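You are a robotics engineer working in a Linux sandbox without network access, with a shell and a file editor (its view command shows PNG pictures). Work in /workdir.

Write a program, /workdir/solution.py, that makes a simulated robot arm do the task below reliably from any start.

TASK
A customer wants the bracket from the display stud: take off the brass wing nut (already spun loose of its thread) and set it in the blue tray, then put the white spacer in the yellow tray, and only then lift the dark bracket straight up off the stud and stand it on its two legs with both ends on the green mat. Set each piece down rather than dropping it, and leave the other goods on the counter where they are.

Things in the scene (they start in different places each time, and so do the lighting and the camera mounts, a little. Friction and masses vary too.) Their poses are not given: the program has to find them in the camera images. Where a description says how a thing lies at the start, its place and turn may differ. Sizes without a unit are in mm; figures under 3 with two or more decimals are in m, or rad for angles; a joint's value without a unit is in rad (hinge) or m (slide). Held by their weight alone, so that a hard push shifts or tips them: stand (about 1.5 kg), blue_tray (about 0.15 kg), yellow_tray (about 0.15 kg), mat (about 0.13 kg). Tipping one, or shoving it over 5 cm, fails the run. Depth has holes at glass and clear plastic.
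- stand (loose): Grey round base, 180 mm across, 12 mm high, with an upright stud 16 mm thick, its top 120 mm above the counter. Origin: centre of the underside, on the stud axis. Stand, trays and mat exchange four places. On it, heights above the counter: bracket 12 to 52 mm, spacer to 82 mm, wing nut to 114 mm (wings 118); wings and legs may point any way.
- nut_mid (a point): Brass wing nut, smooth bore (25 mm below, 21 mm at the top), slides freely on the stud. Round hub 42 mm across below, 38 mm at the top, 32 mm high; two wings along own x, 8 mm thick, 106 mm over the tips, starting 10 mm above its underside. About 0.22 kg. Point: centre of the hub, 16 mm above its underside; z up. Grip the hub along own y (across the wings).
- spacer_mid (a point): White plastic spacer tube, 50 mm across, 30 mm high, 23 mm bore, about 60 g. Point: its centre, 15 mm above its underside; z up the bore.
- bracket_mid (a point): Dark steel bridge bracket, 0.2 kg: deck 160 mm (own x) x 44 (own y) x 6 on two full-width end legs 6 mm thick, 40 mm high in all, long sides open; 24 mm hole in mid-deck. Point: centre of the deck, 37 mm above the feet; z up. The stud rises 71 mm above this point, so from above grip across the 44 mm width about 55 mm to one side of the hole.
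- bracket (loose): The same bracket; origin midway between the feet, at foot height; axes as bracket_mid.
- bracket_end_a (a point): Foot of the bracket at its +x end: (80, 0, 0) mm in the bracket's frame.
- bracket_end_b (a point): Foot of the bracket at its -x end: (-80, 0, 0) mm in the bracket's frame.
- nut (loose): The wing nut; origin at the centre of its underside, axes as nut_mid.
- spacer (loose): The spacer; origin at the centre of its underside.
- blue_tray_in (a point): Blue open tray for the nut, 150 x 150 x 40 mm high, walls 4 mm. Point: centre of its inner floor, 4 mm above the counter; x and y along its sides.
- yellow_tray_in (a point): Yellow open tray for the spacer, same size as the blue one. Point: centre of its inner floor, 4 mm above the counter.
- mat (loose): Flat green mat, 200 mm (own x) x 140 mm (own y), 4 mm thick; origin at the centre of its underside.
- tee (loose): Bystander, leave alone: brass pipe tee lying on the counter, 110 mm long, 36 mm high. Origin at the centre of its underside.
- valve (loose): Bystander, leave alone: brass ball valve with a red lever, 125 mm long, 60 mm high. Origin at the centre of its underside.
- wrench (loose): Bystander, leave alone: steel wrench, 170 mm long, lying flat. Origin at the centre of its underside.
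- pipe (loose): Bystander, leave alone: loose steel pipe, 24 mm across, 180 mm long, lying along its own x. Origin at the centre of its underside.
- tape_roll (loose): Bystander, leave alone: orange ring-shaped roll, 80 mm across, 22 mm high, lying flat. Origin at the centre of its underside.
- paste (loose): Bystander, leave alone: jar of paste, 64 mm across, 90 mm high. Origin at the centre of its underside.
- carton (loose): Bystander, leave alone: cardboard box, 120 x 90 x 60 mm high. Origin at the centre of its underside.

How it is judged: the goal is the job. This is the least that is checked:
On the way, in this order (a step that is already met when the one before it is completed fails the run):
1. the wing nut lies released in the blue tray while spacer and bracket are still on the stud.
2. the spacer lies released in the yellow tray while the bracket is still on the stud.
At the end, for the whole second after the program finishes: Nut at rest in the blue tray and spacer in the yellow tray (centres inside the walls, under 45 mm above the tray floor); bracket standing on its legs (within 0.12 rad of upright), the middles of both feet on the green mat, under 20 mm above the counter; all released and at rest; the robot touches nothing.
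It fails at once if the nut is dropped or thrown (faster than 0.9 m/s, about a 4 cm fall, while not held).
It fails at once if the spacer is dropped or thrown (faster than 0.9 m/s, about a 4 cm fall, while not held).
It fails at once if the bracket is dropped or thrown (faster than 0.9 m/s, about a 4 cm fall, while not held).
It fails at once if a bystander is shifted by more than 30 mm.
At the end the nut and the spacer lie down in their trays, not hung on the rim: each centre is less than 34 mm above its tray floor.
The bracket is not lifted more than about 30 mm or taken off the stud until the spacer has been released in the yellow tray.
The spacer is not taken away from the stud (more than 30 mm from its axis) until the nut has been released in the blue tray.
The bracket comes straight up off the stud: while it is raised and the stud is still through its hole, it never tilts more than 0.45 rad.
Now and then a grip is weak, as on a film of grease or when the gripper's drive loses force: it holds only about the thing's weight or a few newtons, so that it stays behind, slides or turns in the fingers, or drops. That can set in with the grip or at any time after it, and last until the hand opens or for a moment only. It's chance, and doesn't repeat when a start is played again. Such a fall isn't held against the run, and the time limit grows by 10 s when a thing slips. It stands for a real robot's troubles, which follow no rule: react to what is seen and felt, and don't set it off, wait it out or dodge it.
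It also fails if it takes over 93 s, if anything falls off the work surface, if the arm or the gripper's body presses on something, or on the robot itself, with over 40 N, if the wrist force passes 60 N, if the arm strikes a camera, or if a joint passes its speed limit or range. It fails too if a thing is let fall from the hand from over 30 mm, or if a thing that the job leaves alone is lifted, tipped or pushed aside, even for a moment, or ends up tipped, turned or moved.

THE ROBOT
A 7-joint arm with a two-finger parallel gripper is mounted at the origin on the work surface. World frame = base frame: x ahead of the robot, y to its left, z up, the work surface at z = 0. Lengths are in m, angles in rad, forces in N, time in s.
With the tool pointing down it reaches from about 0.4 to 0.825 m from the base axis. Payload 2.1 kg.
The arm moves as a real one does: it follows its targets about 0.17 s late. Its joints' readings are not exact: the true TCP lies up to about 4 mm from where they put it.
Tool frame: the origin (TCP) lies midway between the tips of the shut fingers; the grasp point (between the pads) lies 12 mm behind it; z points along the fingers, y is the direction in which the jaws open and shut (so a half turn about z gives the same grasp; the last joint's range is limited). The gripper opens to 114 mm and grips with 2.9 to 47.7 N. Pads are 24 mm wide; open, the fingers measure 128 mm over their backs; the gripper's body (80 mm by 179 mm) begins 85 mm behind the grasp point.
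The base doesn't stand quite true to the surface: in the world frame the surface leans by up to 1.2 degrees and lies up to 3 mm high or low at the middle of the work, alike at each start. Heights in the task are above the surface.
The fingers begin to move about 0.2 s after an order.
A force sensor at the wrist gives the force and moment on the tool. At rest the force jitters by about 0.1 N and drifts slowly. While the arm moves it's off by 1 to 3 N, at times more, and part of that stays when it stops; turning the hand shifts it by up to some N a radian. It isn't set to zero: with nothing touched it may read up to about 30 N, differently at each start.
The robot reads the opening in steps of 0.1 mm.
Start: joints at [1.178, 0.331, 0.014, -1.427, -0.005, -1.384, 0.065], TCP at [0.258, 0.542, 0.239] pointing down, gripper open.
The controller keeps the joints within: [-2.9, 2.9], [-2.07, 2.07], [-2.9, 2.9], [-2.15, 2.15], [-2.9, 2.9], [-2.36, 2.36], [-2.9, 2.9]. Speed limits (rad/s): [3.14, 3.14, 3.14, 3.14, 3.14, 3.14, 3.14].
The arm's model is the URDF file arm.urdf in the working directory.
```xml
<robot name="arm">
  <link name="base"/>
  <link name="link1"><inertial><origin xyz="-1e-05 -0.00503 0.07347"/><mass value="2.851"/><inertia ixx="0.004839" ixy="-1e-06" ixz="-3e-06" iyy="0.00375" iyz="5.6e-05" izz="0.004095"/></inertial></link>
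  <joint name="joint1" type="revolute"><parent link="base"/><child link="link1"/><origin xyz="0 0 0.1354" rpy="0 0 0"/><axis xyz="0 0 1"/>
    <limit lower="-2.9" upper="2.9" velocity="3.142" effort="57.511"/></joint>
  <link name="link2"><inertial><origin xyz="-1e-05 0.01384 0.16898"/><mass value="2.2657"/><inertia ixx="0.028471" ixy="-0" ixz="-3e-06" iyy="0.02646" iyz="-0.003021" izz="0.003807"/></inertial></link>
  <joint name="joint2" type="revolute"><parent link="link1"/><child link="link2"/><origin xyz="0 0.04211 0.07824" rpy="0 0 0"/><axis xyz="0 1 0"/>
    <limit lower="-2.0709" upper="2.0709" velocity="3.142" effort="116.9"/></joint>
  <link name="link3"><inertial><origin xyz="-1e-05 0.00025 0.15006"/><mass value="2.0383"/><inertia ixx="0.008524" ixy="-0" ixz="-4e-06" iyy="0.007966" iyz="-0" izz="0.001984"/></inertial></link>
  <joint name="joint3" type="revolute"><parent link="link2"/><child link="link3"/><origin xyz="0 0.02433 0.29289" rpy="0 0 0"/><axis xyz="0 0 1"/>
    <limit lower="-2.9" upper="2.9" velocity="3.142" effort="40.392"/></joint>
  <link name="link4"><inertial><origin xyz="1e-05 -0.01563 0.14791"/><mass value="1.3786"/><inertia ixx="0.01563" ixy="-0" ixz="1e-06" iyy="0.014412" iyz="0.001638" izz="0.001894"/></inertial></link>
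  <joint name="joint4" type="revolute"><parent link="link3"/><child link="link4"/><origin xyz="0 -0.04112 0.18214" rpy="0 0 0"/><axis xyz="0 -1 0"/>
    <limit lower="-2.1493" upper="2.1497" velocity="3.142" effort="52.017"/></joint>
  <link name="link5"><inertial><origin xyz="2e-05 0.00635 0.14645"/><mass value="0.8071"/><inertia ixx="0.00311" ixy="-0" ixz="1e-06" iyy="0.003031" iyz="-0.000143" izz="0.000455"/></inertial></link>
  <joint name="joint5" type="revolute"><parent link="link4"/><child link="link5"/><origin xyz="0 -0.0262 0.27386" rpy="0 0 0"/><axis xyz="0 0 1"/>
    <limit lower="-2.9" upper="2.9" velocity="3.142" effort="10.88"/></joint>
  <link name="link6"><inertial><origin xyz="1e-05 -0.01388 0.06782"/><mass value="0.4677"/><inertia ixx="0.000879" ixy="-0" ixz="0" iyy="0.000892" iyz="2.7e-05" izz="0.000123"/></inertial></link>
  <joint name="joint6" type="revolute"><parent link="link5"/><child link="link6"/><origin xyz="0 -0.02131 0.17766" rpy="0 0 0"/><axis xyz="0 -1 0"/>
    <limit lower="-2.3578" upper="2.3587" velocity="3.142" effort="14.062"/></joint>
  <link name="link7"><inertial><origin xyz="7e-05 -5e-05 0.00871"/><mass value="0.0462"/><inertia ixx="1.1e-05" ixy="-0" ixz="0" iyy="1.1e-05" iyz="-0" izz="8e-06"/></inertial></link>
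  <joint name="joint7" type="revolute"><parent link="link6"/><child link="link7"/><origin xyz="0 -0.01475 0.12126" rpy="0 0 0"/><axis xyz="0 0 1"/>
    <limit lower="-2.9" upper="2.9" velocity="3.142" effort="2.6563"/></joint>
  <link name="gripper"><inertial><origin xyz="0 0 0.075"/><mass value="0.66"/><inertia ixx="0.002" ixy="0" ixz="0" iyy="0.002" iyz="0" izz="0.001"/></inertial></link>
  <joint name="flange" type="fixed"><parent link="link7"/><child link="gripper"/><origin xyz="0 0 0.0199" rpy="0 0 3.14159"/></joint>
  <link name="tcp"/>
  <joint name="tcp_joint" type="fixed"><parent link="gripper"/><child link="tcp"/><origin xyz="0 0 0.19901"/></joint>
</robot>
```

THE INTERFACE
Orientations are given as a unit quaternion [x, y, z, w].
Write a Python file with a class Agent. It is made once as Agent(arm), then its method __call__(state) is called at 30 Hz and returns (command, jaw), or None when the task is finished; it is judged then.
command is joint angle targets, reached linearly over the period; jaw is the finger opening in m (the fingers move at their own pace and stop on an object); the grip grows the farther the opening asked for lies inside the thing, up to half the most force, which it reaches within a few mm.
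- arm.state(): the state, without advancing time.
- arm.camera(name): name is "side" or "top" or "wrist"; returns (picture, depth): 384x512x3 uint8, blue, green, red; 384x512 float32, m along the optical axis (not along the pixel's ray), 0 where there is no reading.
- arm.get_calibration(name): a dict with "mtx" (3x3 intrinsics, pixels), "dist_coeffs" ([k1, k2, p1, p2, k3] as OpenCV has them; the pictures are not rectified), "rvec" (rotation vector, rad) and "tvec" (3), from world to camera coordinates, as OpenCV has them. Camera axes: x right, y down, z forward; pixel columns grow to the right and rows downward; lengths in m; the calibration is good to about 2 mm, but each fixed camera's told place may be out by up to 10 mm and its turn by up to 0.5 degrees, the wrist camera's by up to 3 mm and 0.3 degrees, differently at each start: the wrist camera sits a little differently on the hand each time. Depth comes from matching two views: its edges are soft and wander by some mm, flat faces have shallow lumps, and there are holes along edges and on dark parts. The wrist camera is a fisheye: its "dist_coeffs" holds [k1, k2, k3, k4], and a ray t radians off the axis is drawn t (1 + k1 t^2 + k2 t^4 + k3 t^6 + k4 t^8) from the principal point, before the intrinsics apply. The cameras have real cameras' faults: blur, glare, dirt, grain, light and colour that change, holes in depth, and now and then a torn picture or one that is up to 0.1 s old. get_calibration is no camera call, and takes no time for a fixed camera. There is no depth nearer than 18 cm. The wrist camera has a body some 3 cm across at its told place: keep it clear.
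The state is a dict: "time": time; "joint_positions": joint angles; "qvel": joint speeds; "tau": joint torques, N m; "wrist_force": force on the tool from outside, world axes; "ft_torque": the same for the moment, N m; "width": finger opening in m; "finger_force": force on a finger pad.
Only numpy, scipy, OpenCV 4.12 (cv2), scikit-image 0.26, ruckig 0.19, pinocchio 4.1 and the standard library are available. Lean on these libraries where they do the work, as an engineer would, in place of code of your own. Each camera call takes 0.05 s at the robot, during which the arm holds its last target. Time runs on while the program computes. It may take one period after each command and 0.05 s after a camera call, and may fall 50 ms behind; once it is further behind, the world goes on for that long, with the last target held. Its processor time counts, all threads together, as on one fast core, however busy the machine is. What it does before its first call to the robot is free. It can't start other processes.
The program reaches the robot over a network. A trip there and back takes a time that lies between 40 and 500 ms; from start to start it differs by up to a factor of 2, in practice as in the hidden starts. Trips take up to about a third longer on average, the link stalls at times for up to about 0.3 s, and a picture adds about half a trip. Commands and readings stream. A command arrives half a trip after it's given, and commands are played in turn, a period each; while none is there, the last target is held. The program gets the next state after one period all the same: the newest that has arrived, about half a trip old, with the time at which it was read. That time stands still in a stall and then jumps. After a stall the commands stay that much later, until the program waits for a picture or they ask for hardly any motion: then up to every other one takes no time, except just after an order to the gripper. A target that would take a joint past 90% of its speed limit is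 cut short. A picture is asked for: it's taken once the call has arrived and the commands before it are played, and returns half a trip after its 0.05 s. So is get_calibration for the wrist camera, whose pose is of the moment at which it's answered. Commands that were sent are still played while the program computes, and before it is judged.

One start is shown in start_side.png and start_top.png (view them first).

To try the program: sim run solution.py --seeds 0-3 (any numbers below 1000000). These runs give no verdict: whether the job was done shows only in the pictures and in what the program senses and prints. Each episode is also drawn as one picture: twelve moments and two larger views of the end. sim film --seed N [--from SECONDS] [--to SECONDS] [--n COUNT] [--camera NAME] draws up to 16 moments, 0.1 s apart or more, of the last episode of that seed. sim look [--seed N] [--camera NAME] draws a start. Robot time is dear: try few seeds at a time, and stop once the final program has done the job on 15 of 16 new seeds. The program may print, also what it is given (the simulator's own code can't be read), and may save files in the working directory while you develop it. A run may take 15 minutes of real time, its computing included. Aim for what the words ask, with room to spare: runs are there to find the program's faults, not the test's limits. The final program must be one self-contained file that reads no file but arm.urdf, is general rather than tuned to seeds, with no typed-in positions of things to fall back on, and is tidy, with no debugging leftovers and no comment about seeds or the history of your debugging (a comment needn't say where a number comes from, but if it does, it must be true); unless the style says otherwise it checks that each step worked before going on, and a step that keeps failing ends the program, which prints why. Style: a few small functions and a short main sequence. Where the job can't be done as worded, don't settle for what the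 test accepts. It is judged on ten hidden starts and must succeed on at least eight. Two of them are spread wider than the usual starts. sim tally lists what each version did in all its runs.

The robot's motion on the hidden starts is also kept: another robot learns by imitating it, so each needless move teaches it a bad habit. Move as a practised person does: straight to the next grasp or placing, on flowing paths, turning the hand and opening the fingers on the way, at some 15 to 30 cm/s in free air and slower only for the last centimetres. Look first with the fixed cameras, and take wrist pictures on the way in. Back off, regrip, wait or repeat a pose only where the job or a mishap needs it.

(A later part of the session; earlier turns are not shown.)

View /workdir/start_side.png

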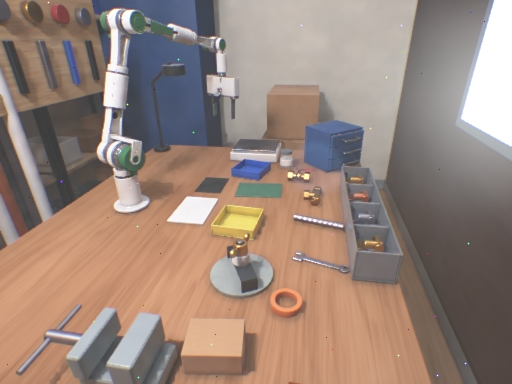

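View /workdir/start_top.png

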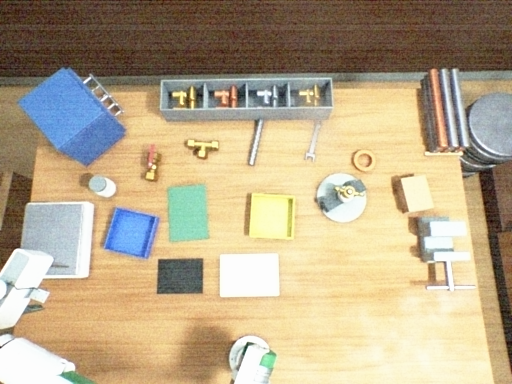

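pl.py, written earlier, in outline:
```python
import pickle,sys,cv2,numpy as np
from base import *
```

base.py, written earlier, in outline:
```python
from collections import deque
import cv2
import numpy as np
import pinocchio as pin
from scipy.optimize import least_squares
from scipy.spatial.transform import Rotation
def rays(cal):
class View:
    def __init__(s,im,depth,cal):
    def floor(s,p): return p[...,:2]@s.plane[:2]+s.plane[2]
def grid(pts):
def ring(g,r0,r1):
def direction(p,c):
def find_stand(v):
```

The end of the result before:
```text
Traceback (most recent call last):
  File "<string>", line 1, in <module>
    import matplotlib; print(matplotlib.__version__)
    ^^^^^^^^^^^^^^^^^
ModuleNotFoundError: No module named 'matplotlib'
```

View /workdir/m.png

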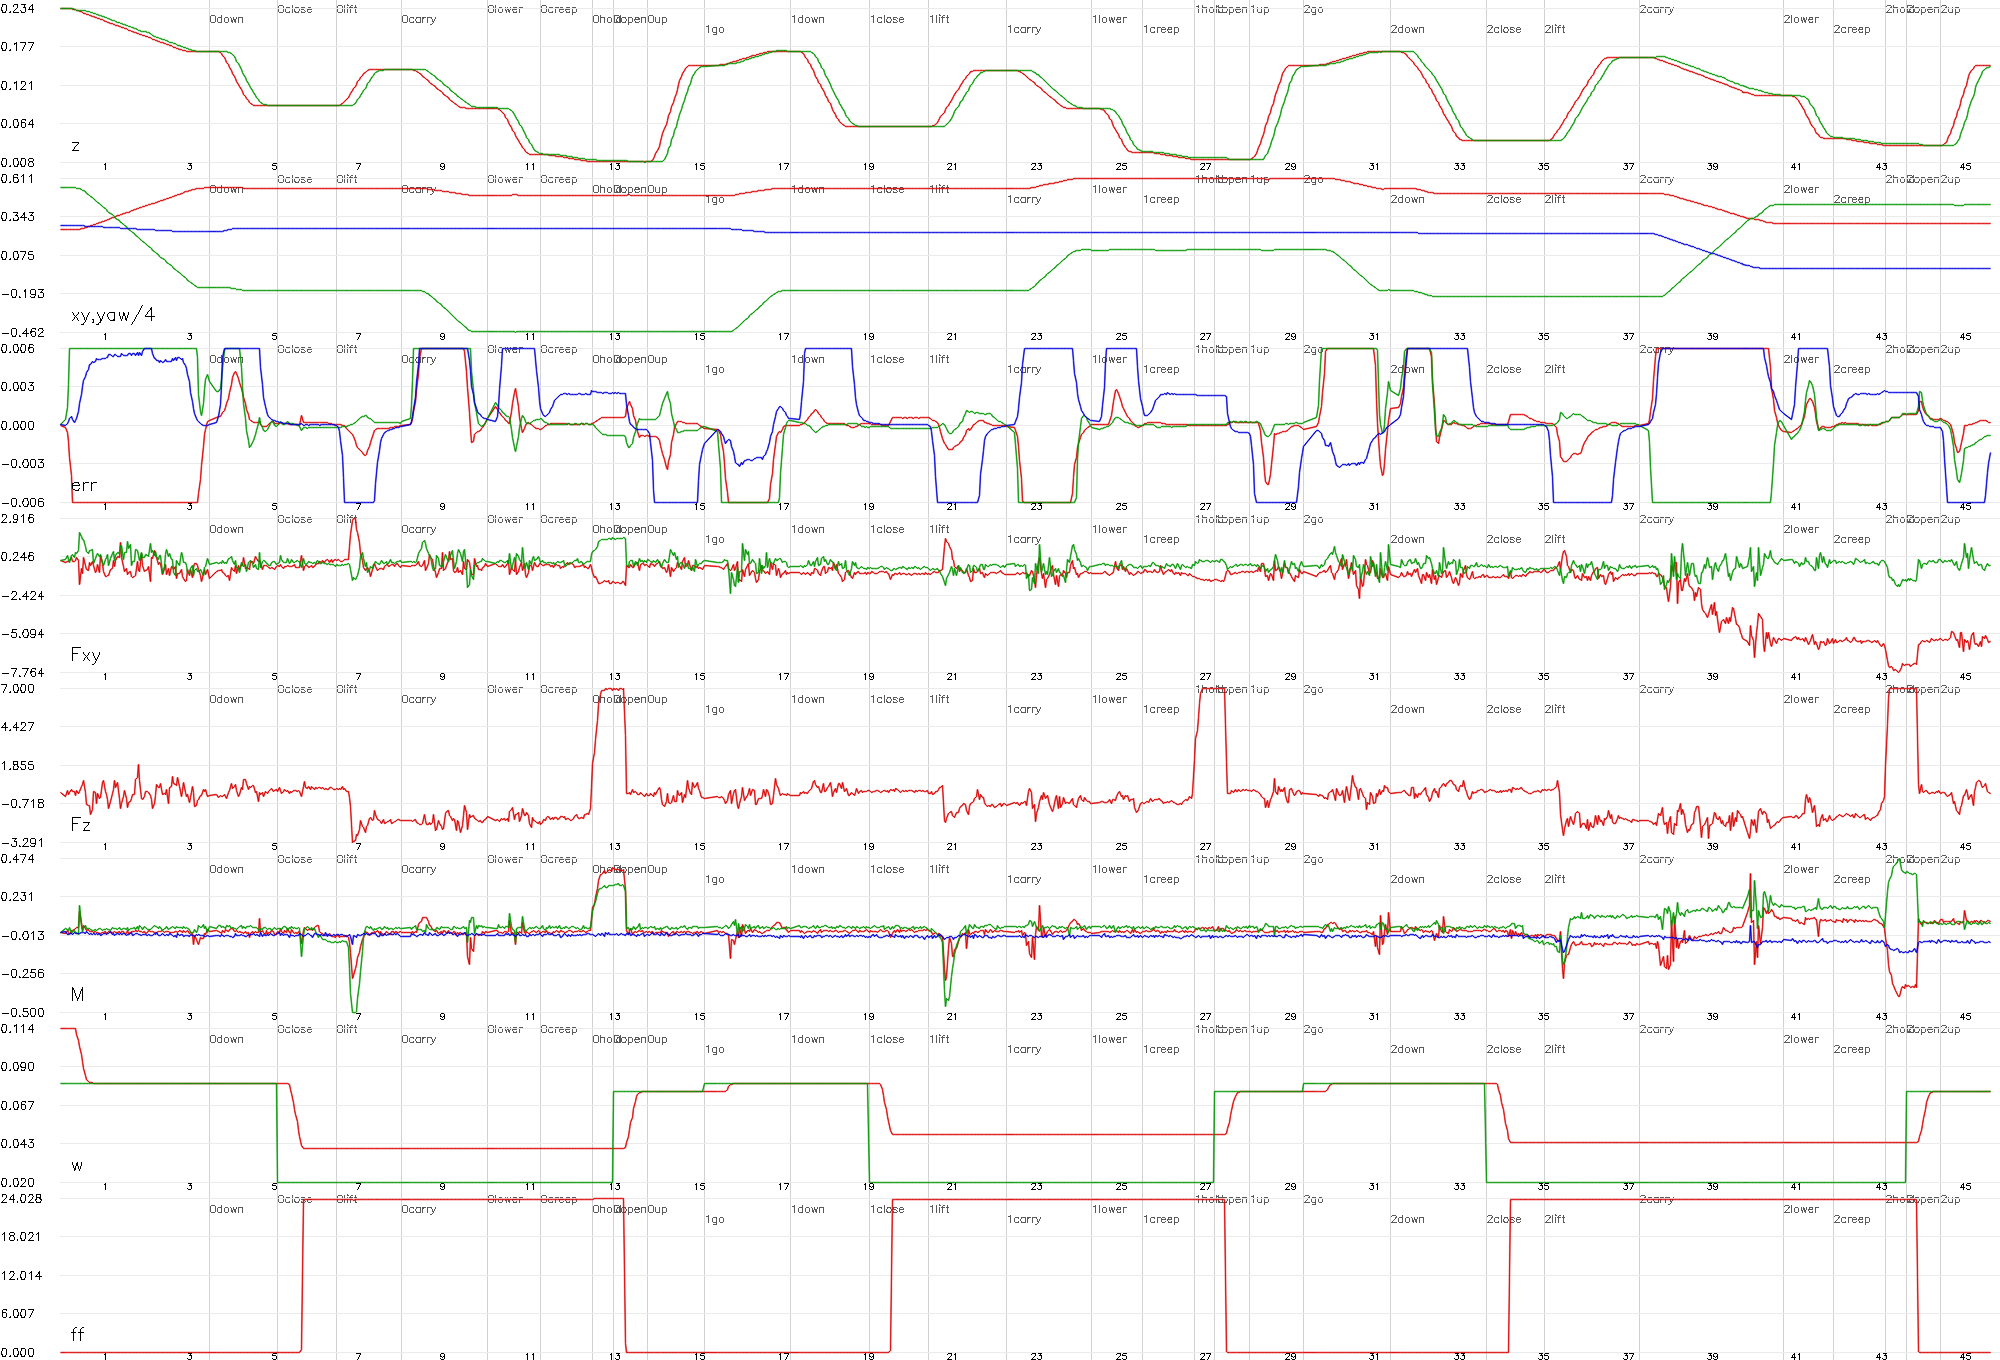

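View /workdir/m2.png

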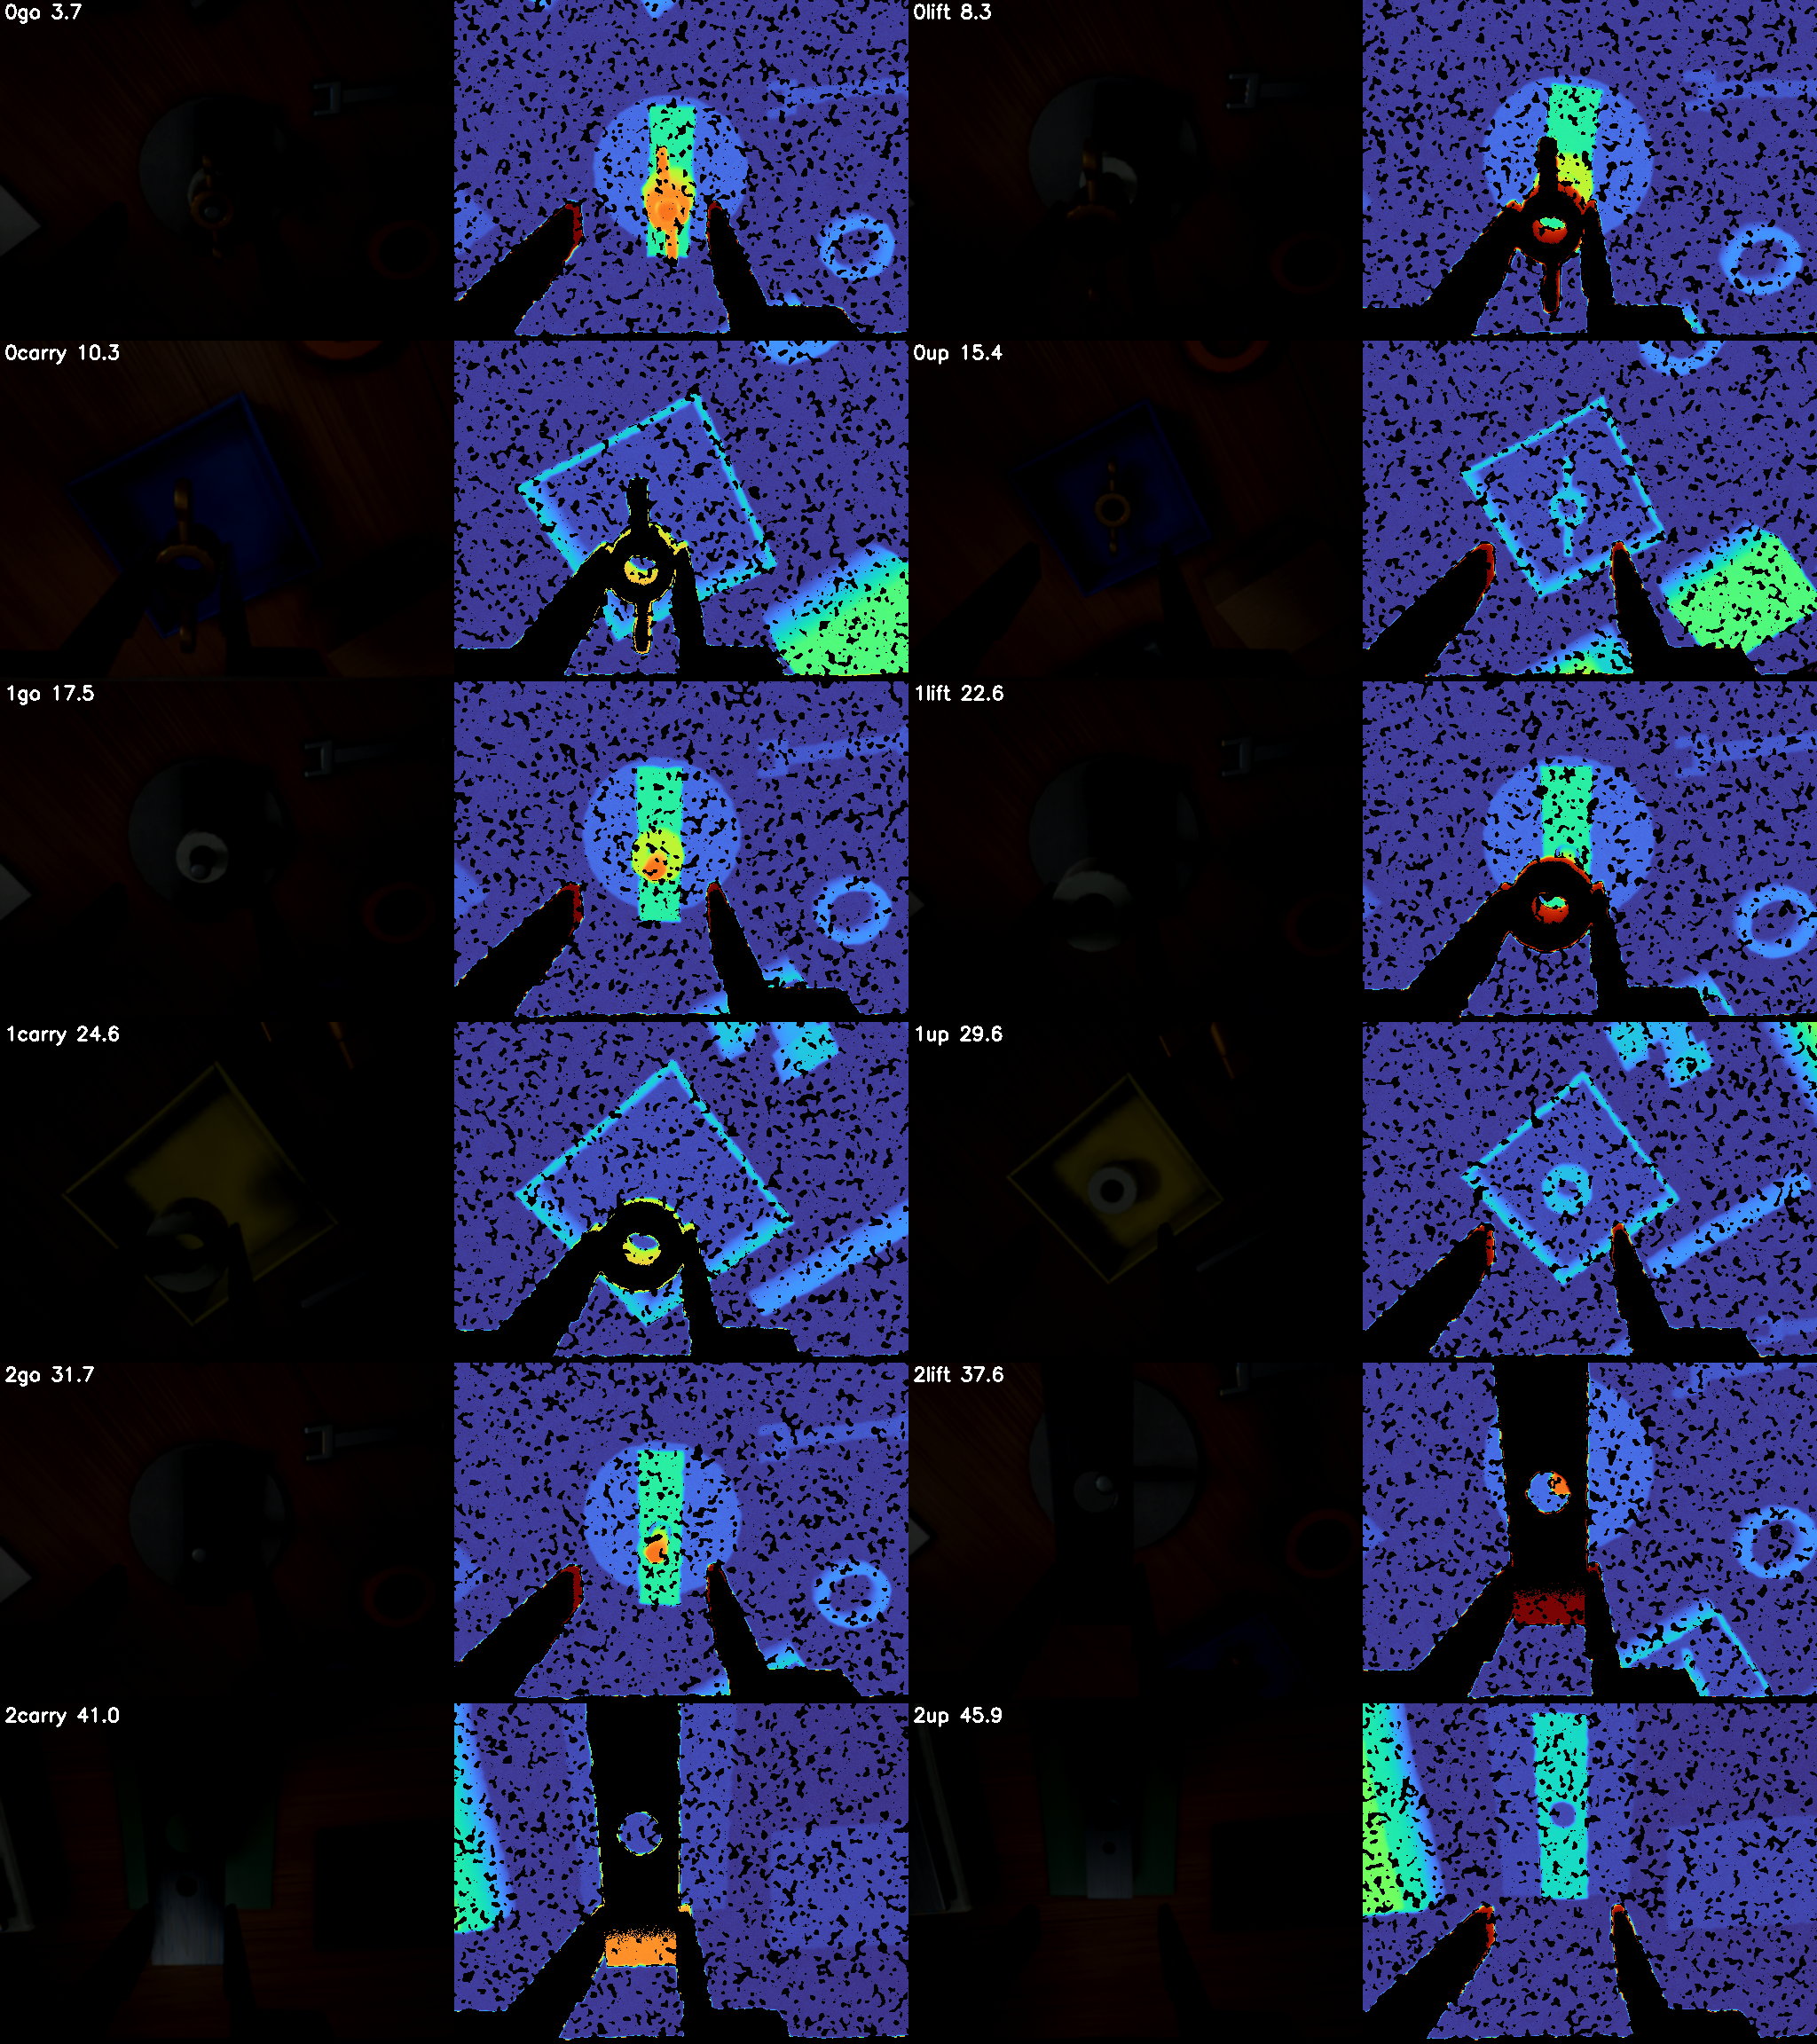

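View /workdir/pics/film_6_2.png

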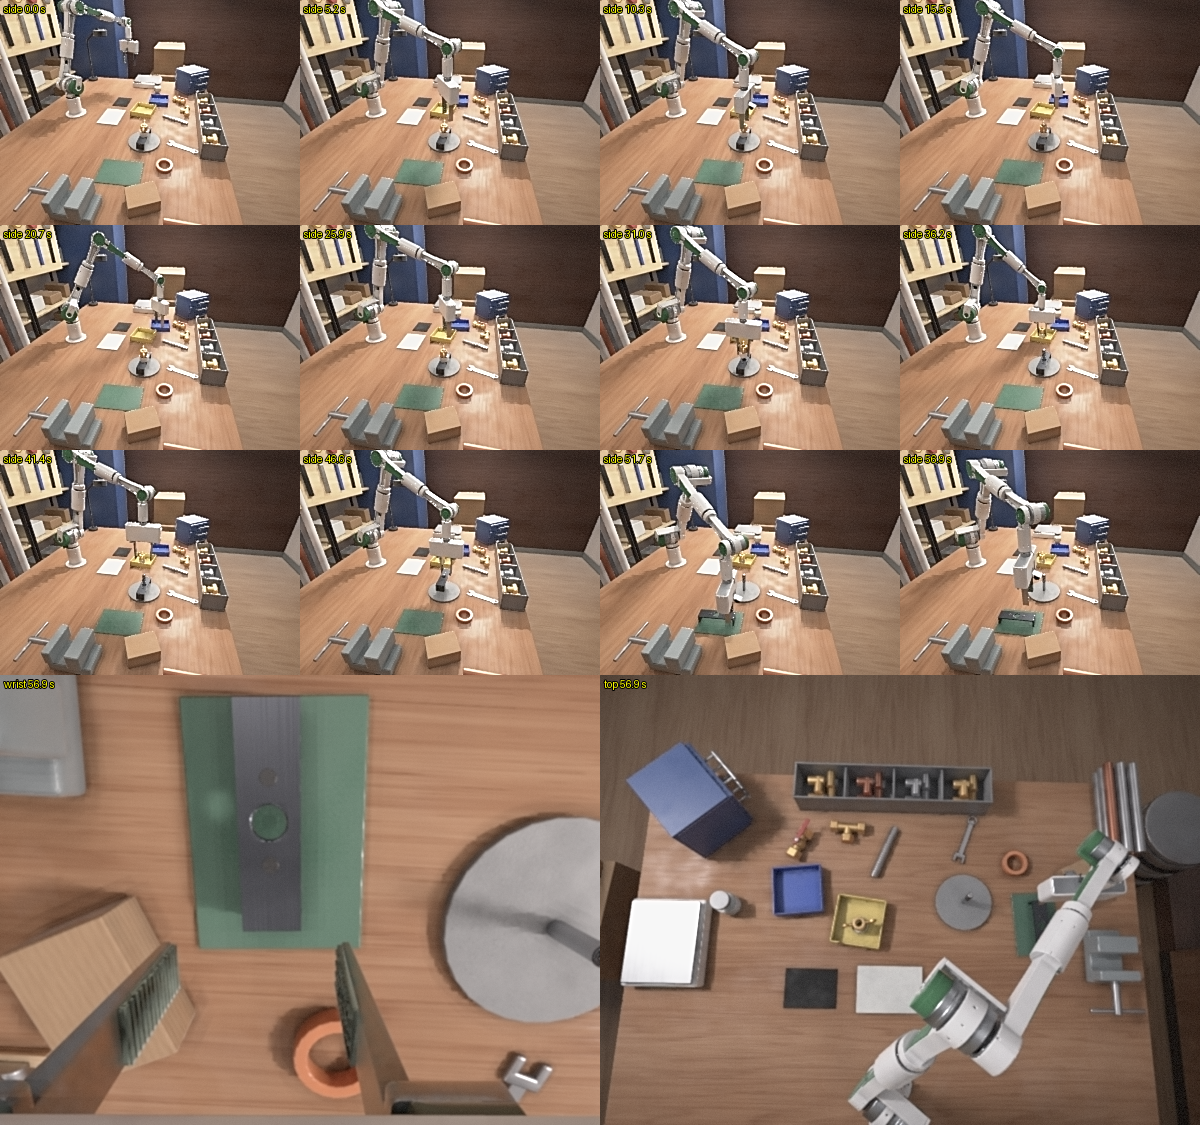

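```bash
cd /workdir; python3 pl.py data/exp_1799217233.516.pkl
```

View /workdir/m.png

View /workdir/m2.png

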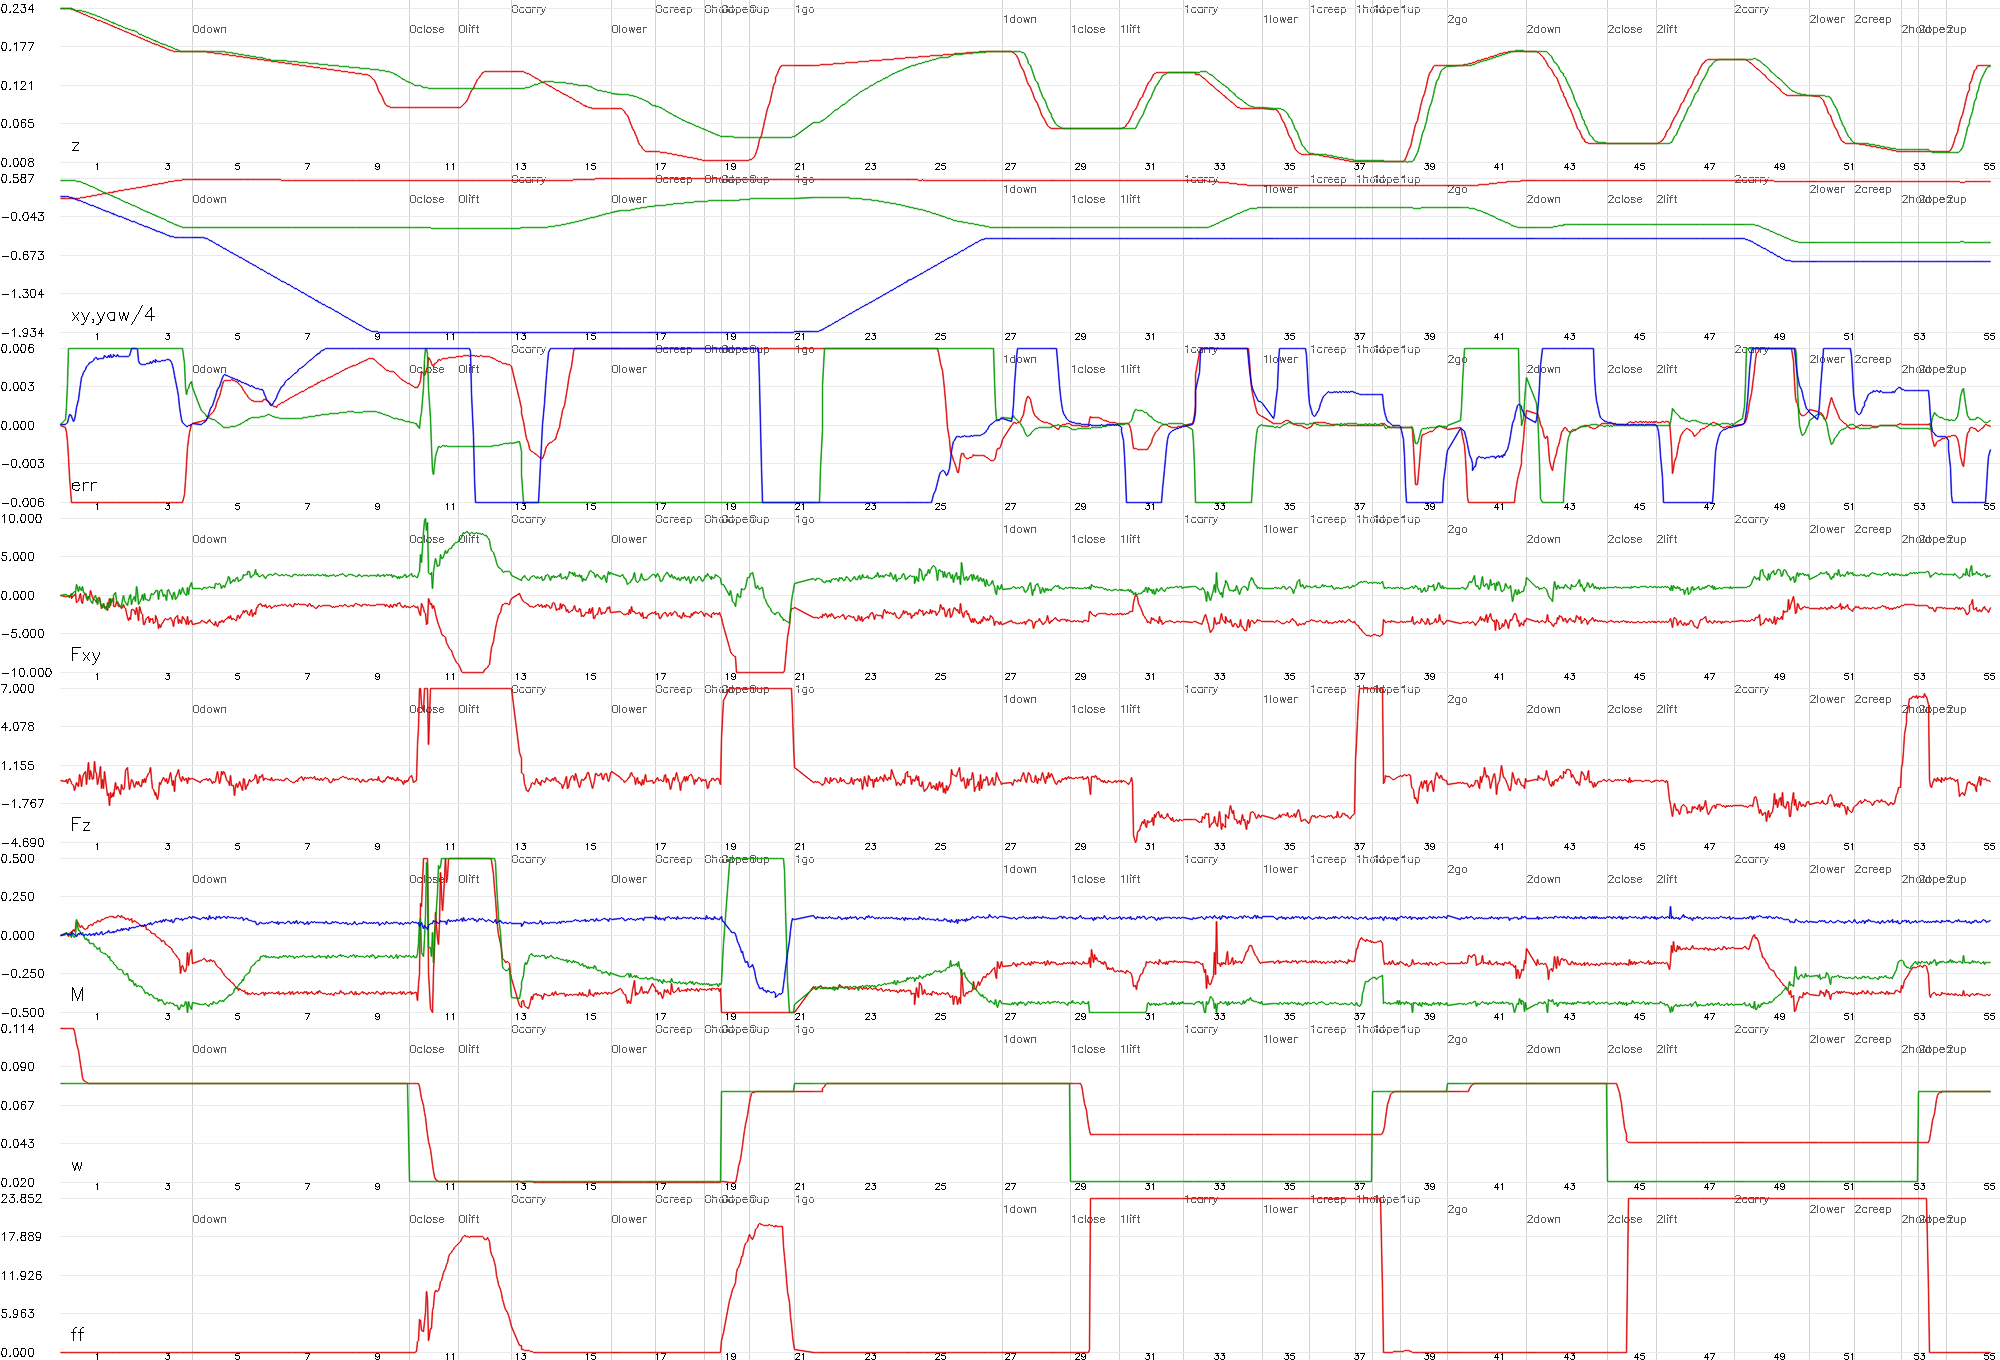

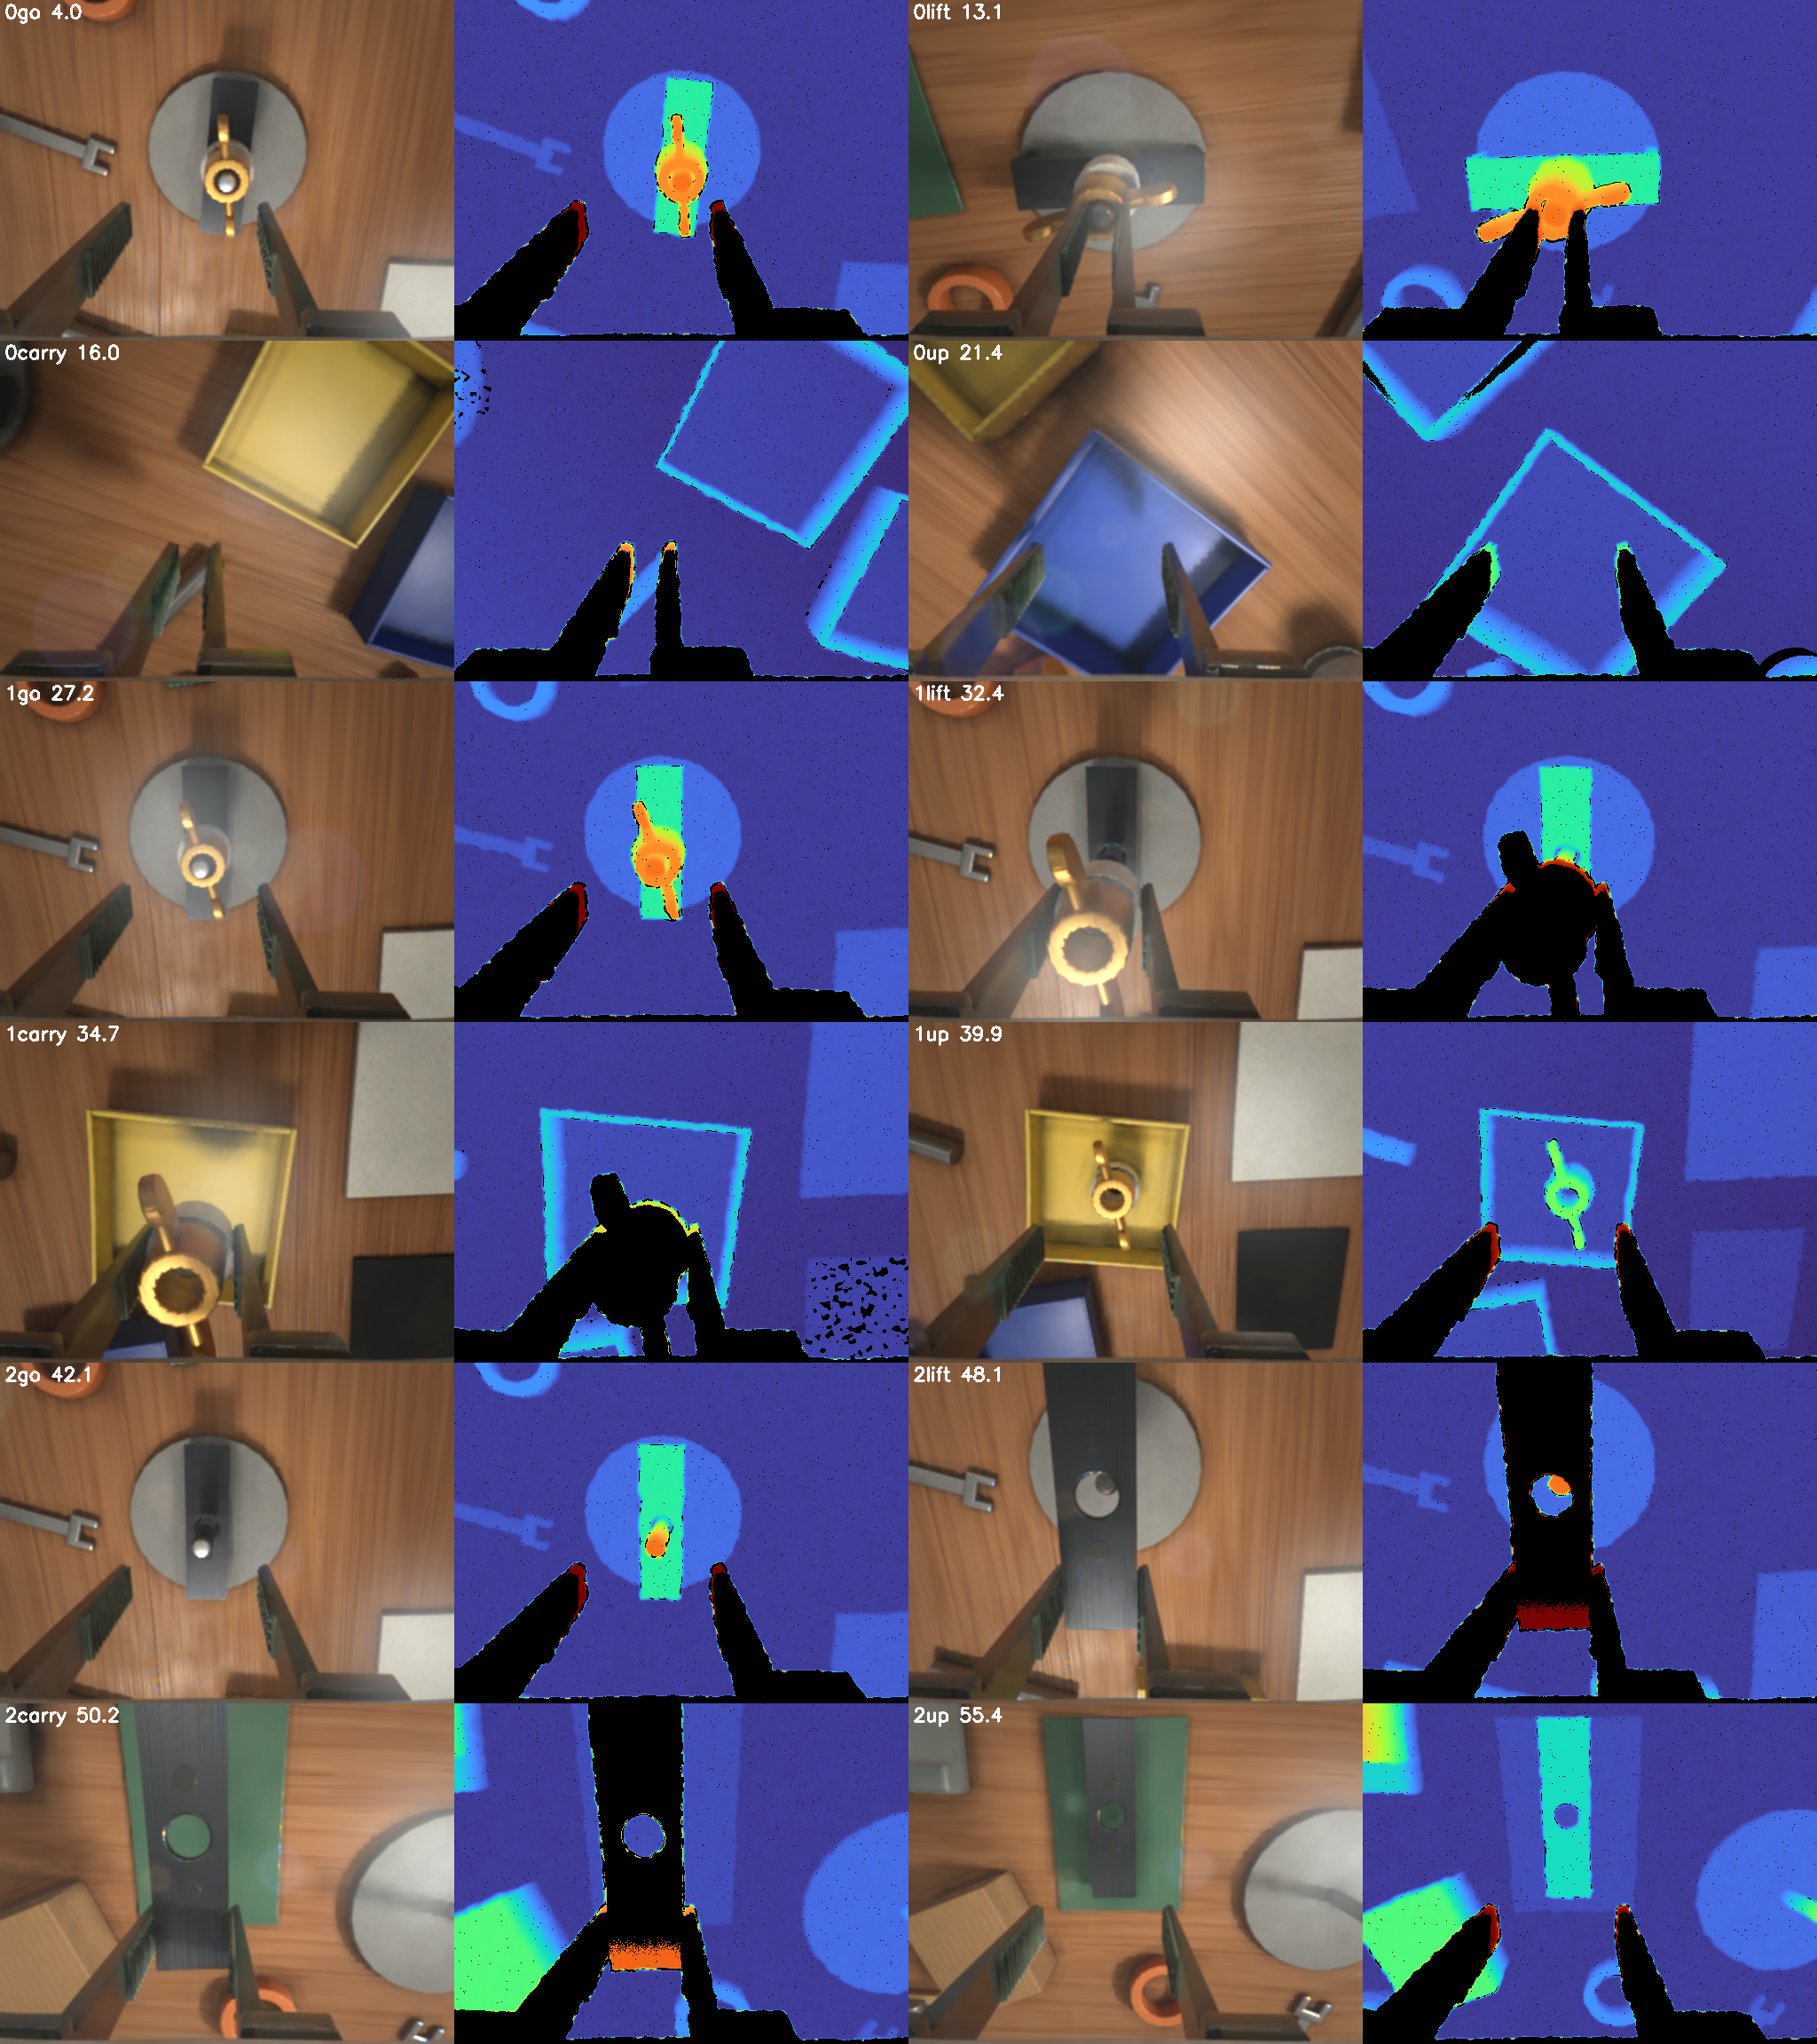

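```bash
cd /workdir; cat > v4.py <<'E'
import pickle,numpy as np,cv2
from pl import plot
from base import *
np.set_printoptions(precision=4,suppress=True)
m=pin.buildModelFromUrdf('arm.urdf');dd=m.createData()
def fk(q):
    pin.framesForwardKinematics(m,dd,q);return dd.oMf[m.getFrameId('tcp')].homogeneous.copy()
o=[]
for f,a,b in [('data/exp_1799217142.873.pkl',33.6,45),('data/exp_1799217233.516.pkl',44,55)]:
    L,P=pickle.load(open(f,'rb'))
    for c,tag,im,d,k,st in P:
        if c=='wrist':
            C=np.eye(4);C[:3,:3]=cv2.Rodrigues(k['rvec'])[0];C[:3,3]=k['tvec']; X=np.linalg.inv(C@fk(st['joint_positions'])); 
            v=View(im,d,k); s=''
            if tag[1:]=='up':
                c0=fk(st['joint_positions'])[:2,3]; r=np.linalg.norm(v.pts[:,:2]-c0,axis=1)
                if tag[0]!='2': p=v.pts[(r<.115)&(v.h>.032)&(v.h<.045)]; s=(cv2.minAreaRect(p[:,:2]),c0)
                else: s=find_flat(v,(55,92),40,(.2,.14),.004)[0]
            print(tag,X[:3,3],s)
    L=[l for l in L if a<l[0]['time']<b]
    R=np.array([fk(l[0]['joint_positions'])[:3,:3] for l in L]); F=np.einsum('ni,nij->nj',np.array([l[0]['wrist_force'] for l in L]),R); M=np.einsum('ni,nij->nj',np.array([l[0]['ft_torque'] for l in L]),R)
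    F-=F[:5].mean(0);M-=M[:5].mean(0); t=np.array([l[0]['time'] for l in L])
    o.append(plot([('z',[l[4][2] for l in L]),('F',np.clip(F,-3,3)),('My',np.clip(M[:,1],-.4,.4)),('Mg',np.clip(M[:,1]-.187*F[:,0],-.4,.4))],t,[l[3] for l in L]))
cv2.imwrite('m.png',np.vstack(o))
L,P=pickle.load(open('data/exp_1799217142.873.pkl','rb'))
for l in L:
    if 12.3<l[0]['time']<13.5 or 6.5<l[0]['time']<7.4: print(round(l[0]['time'],3),l[1][:3],l[4],l[0]['wrist_force'],l[0]['ft_torque'],l[0]['width'])
E
python3 v4.py
```

View /workdir/m.png

```text
0go [ 0.0807  0.0211 -0.1782] 
0lift [ 0.0808  0.0211 -0.1782] 
0carry [ 0.0808  0.0211 -0.1782] 
Traceback (most recent call last):
  File "/workdir/v4.py", line 17, in <module>
    if tag[0]!='2': p=v.pts[(r<.115)&(v.h>.032)&(v.h<.045)]; s=(cv2.minAreaRect(p[:,:2]),c0)
                                                                ~~~~~~~~~~~~~~~^^^^^^^^^
cv2.error: OpenCV(4.12.0) /io/opencv/modules/imgproc/src/convhull.cpp:143: error: (-215:Assertion failed) total >= 0 && (depth == CV_32F || depth == CV_32S) in function 'convexHull'
```

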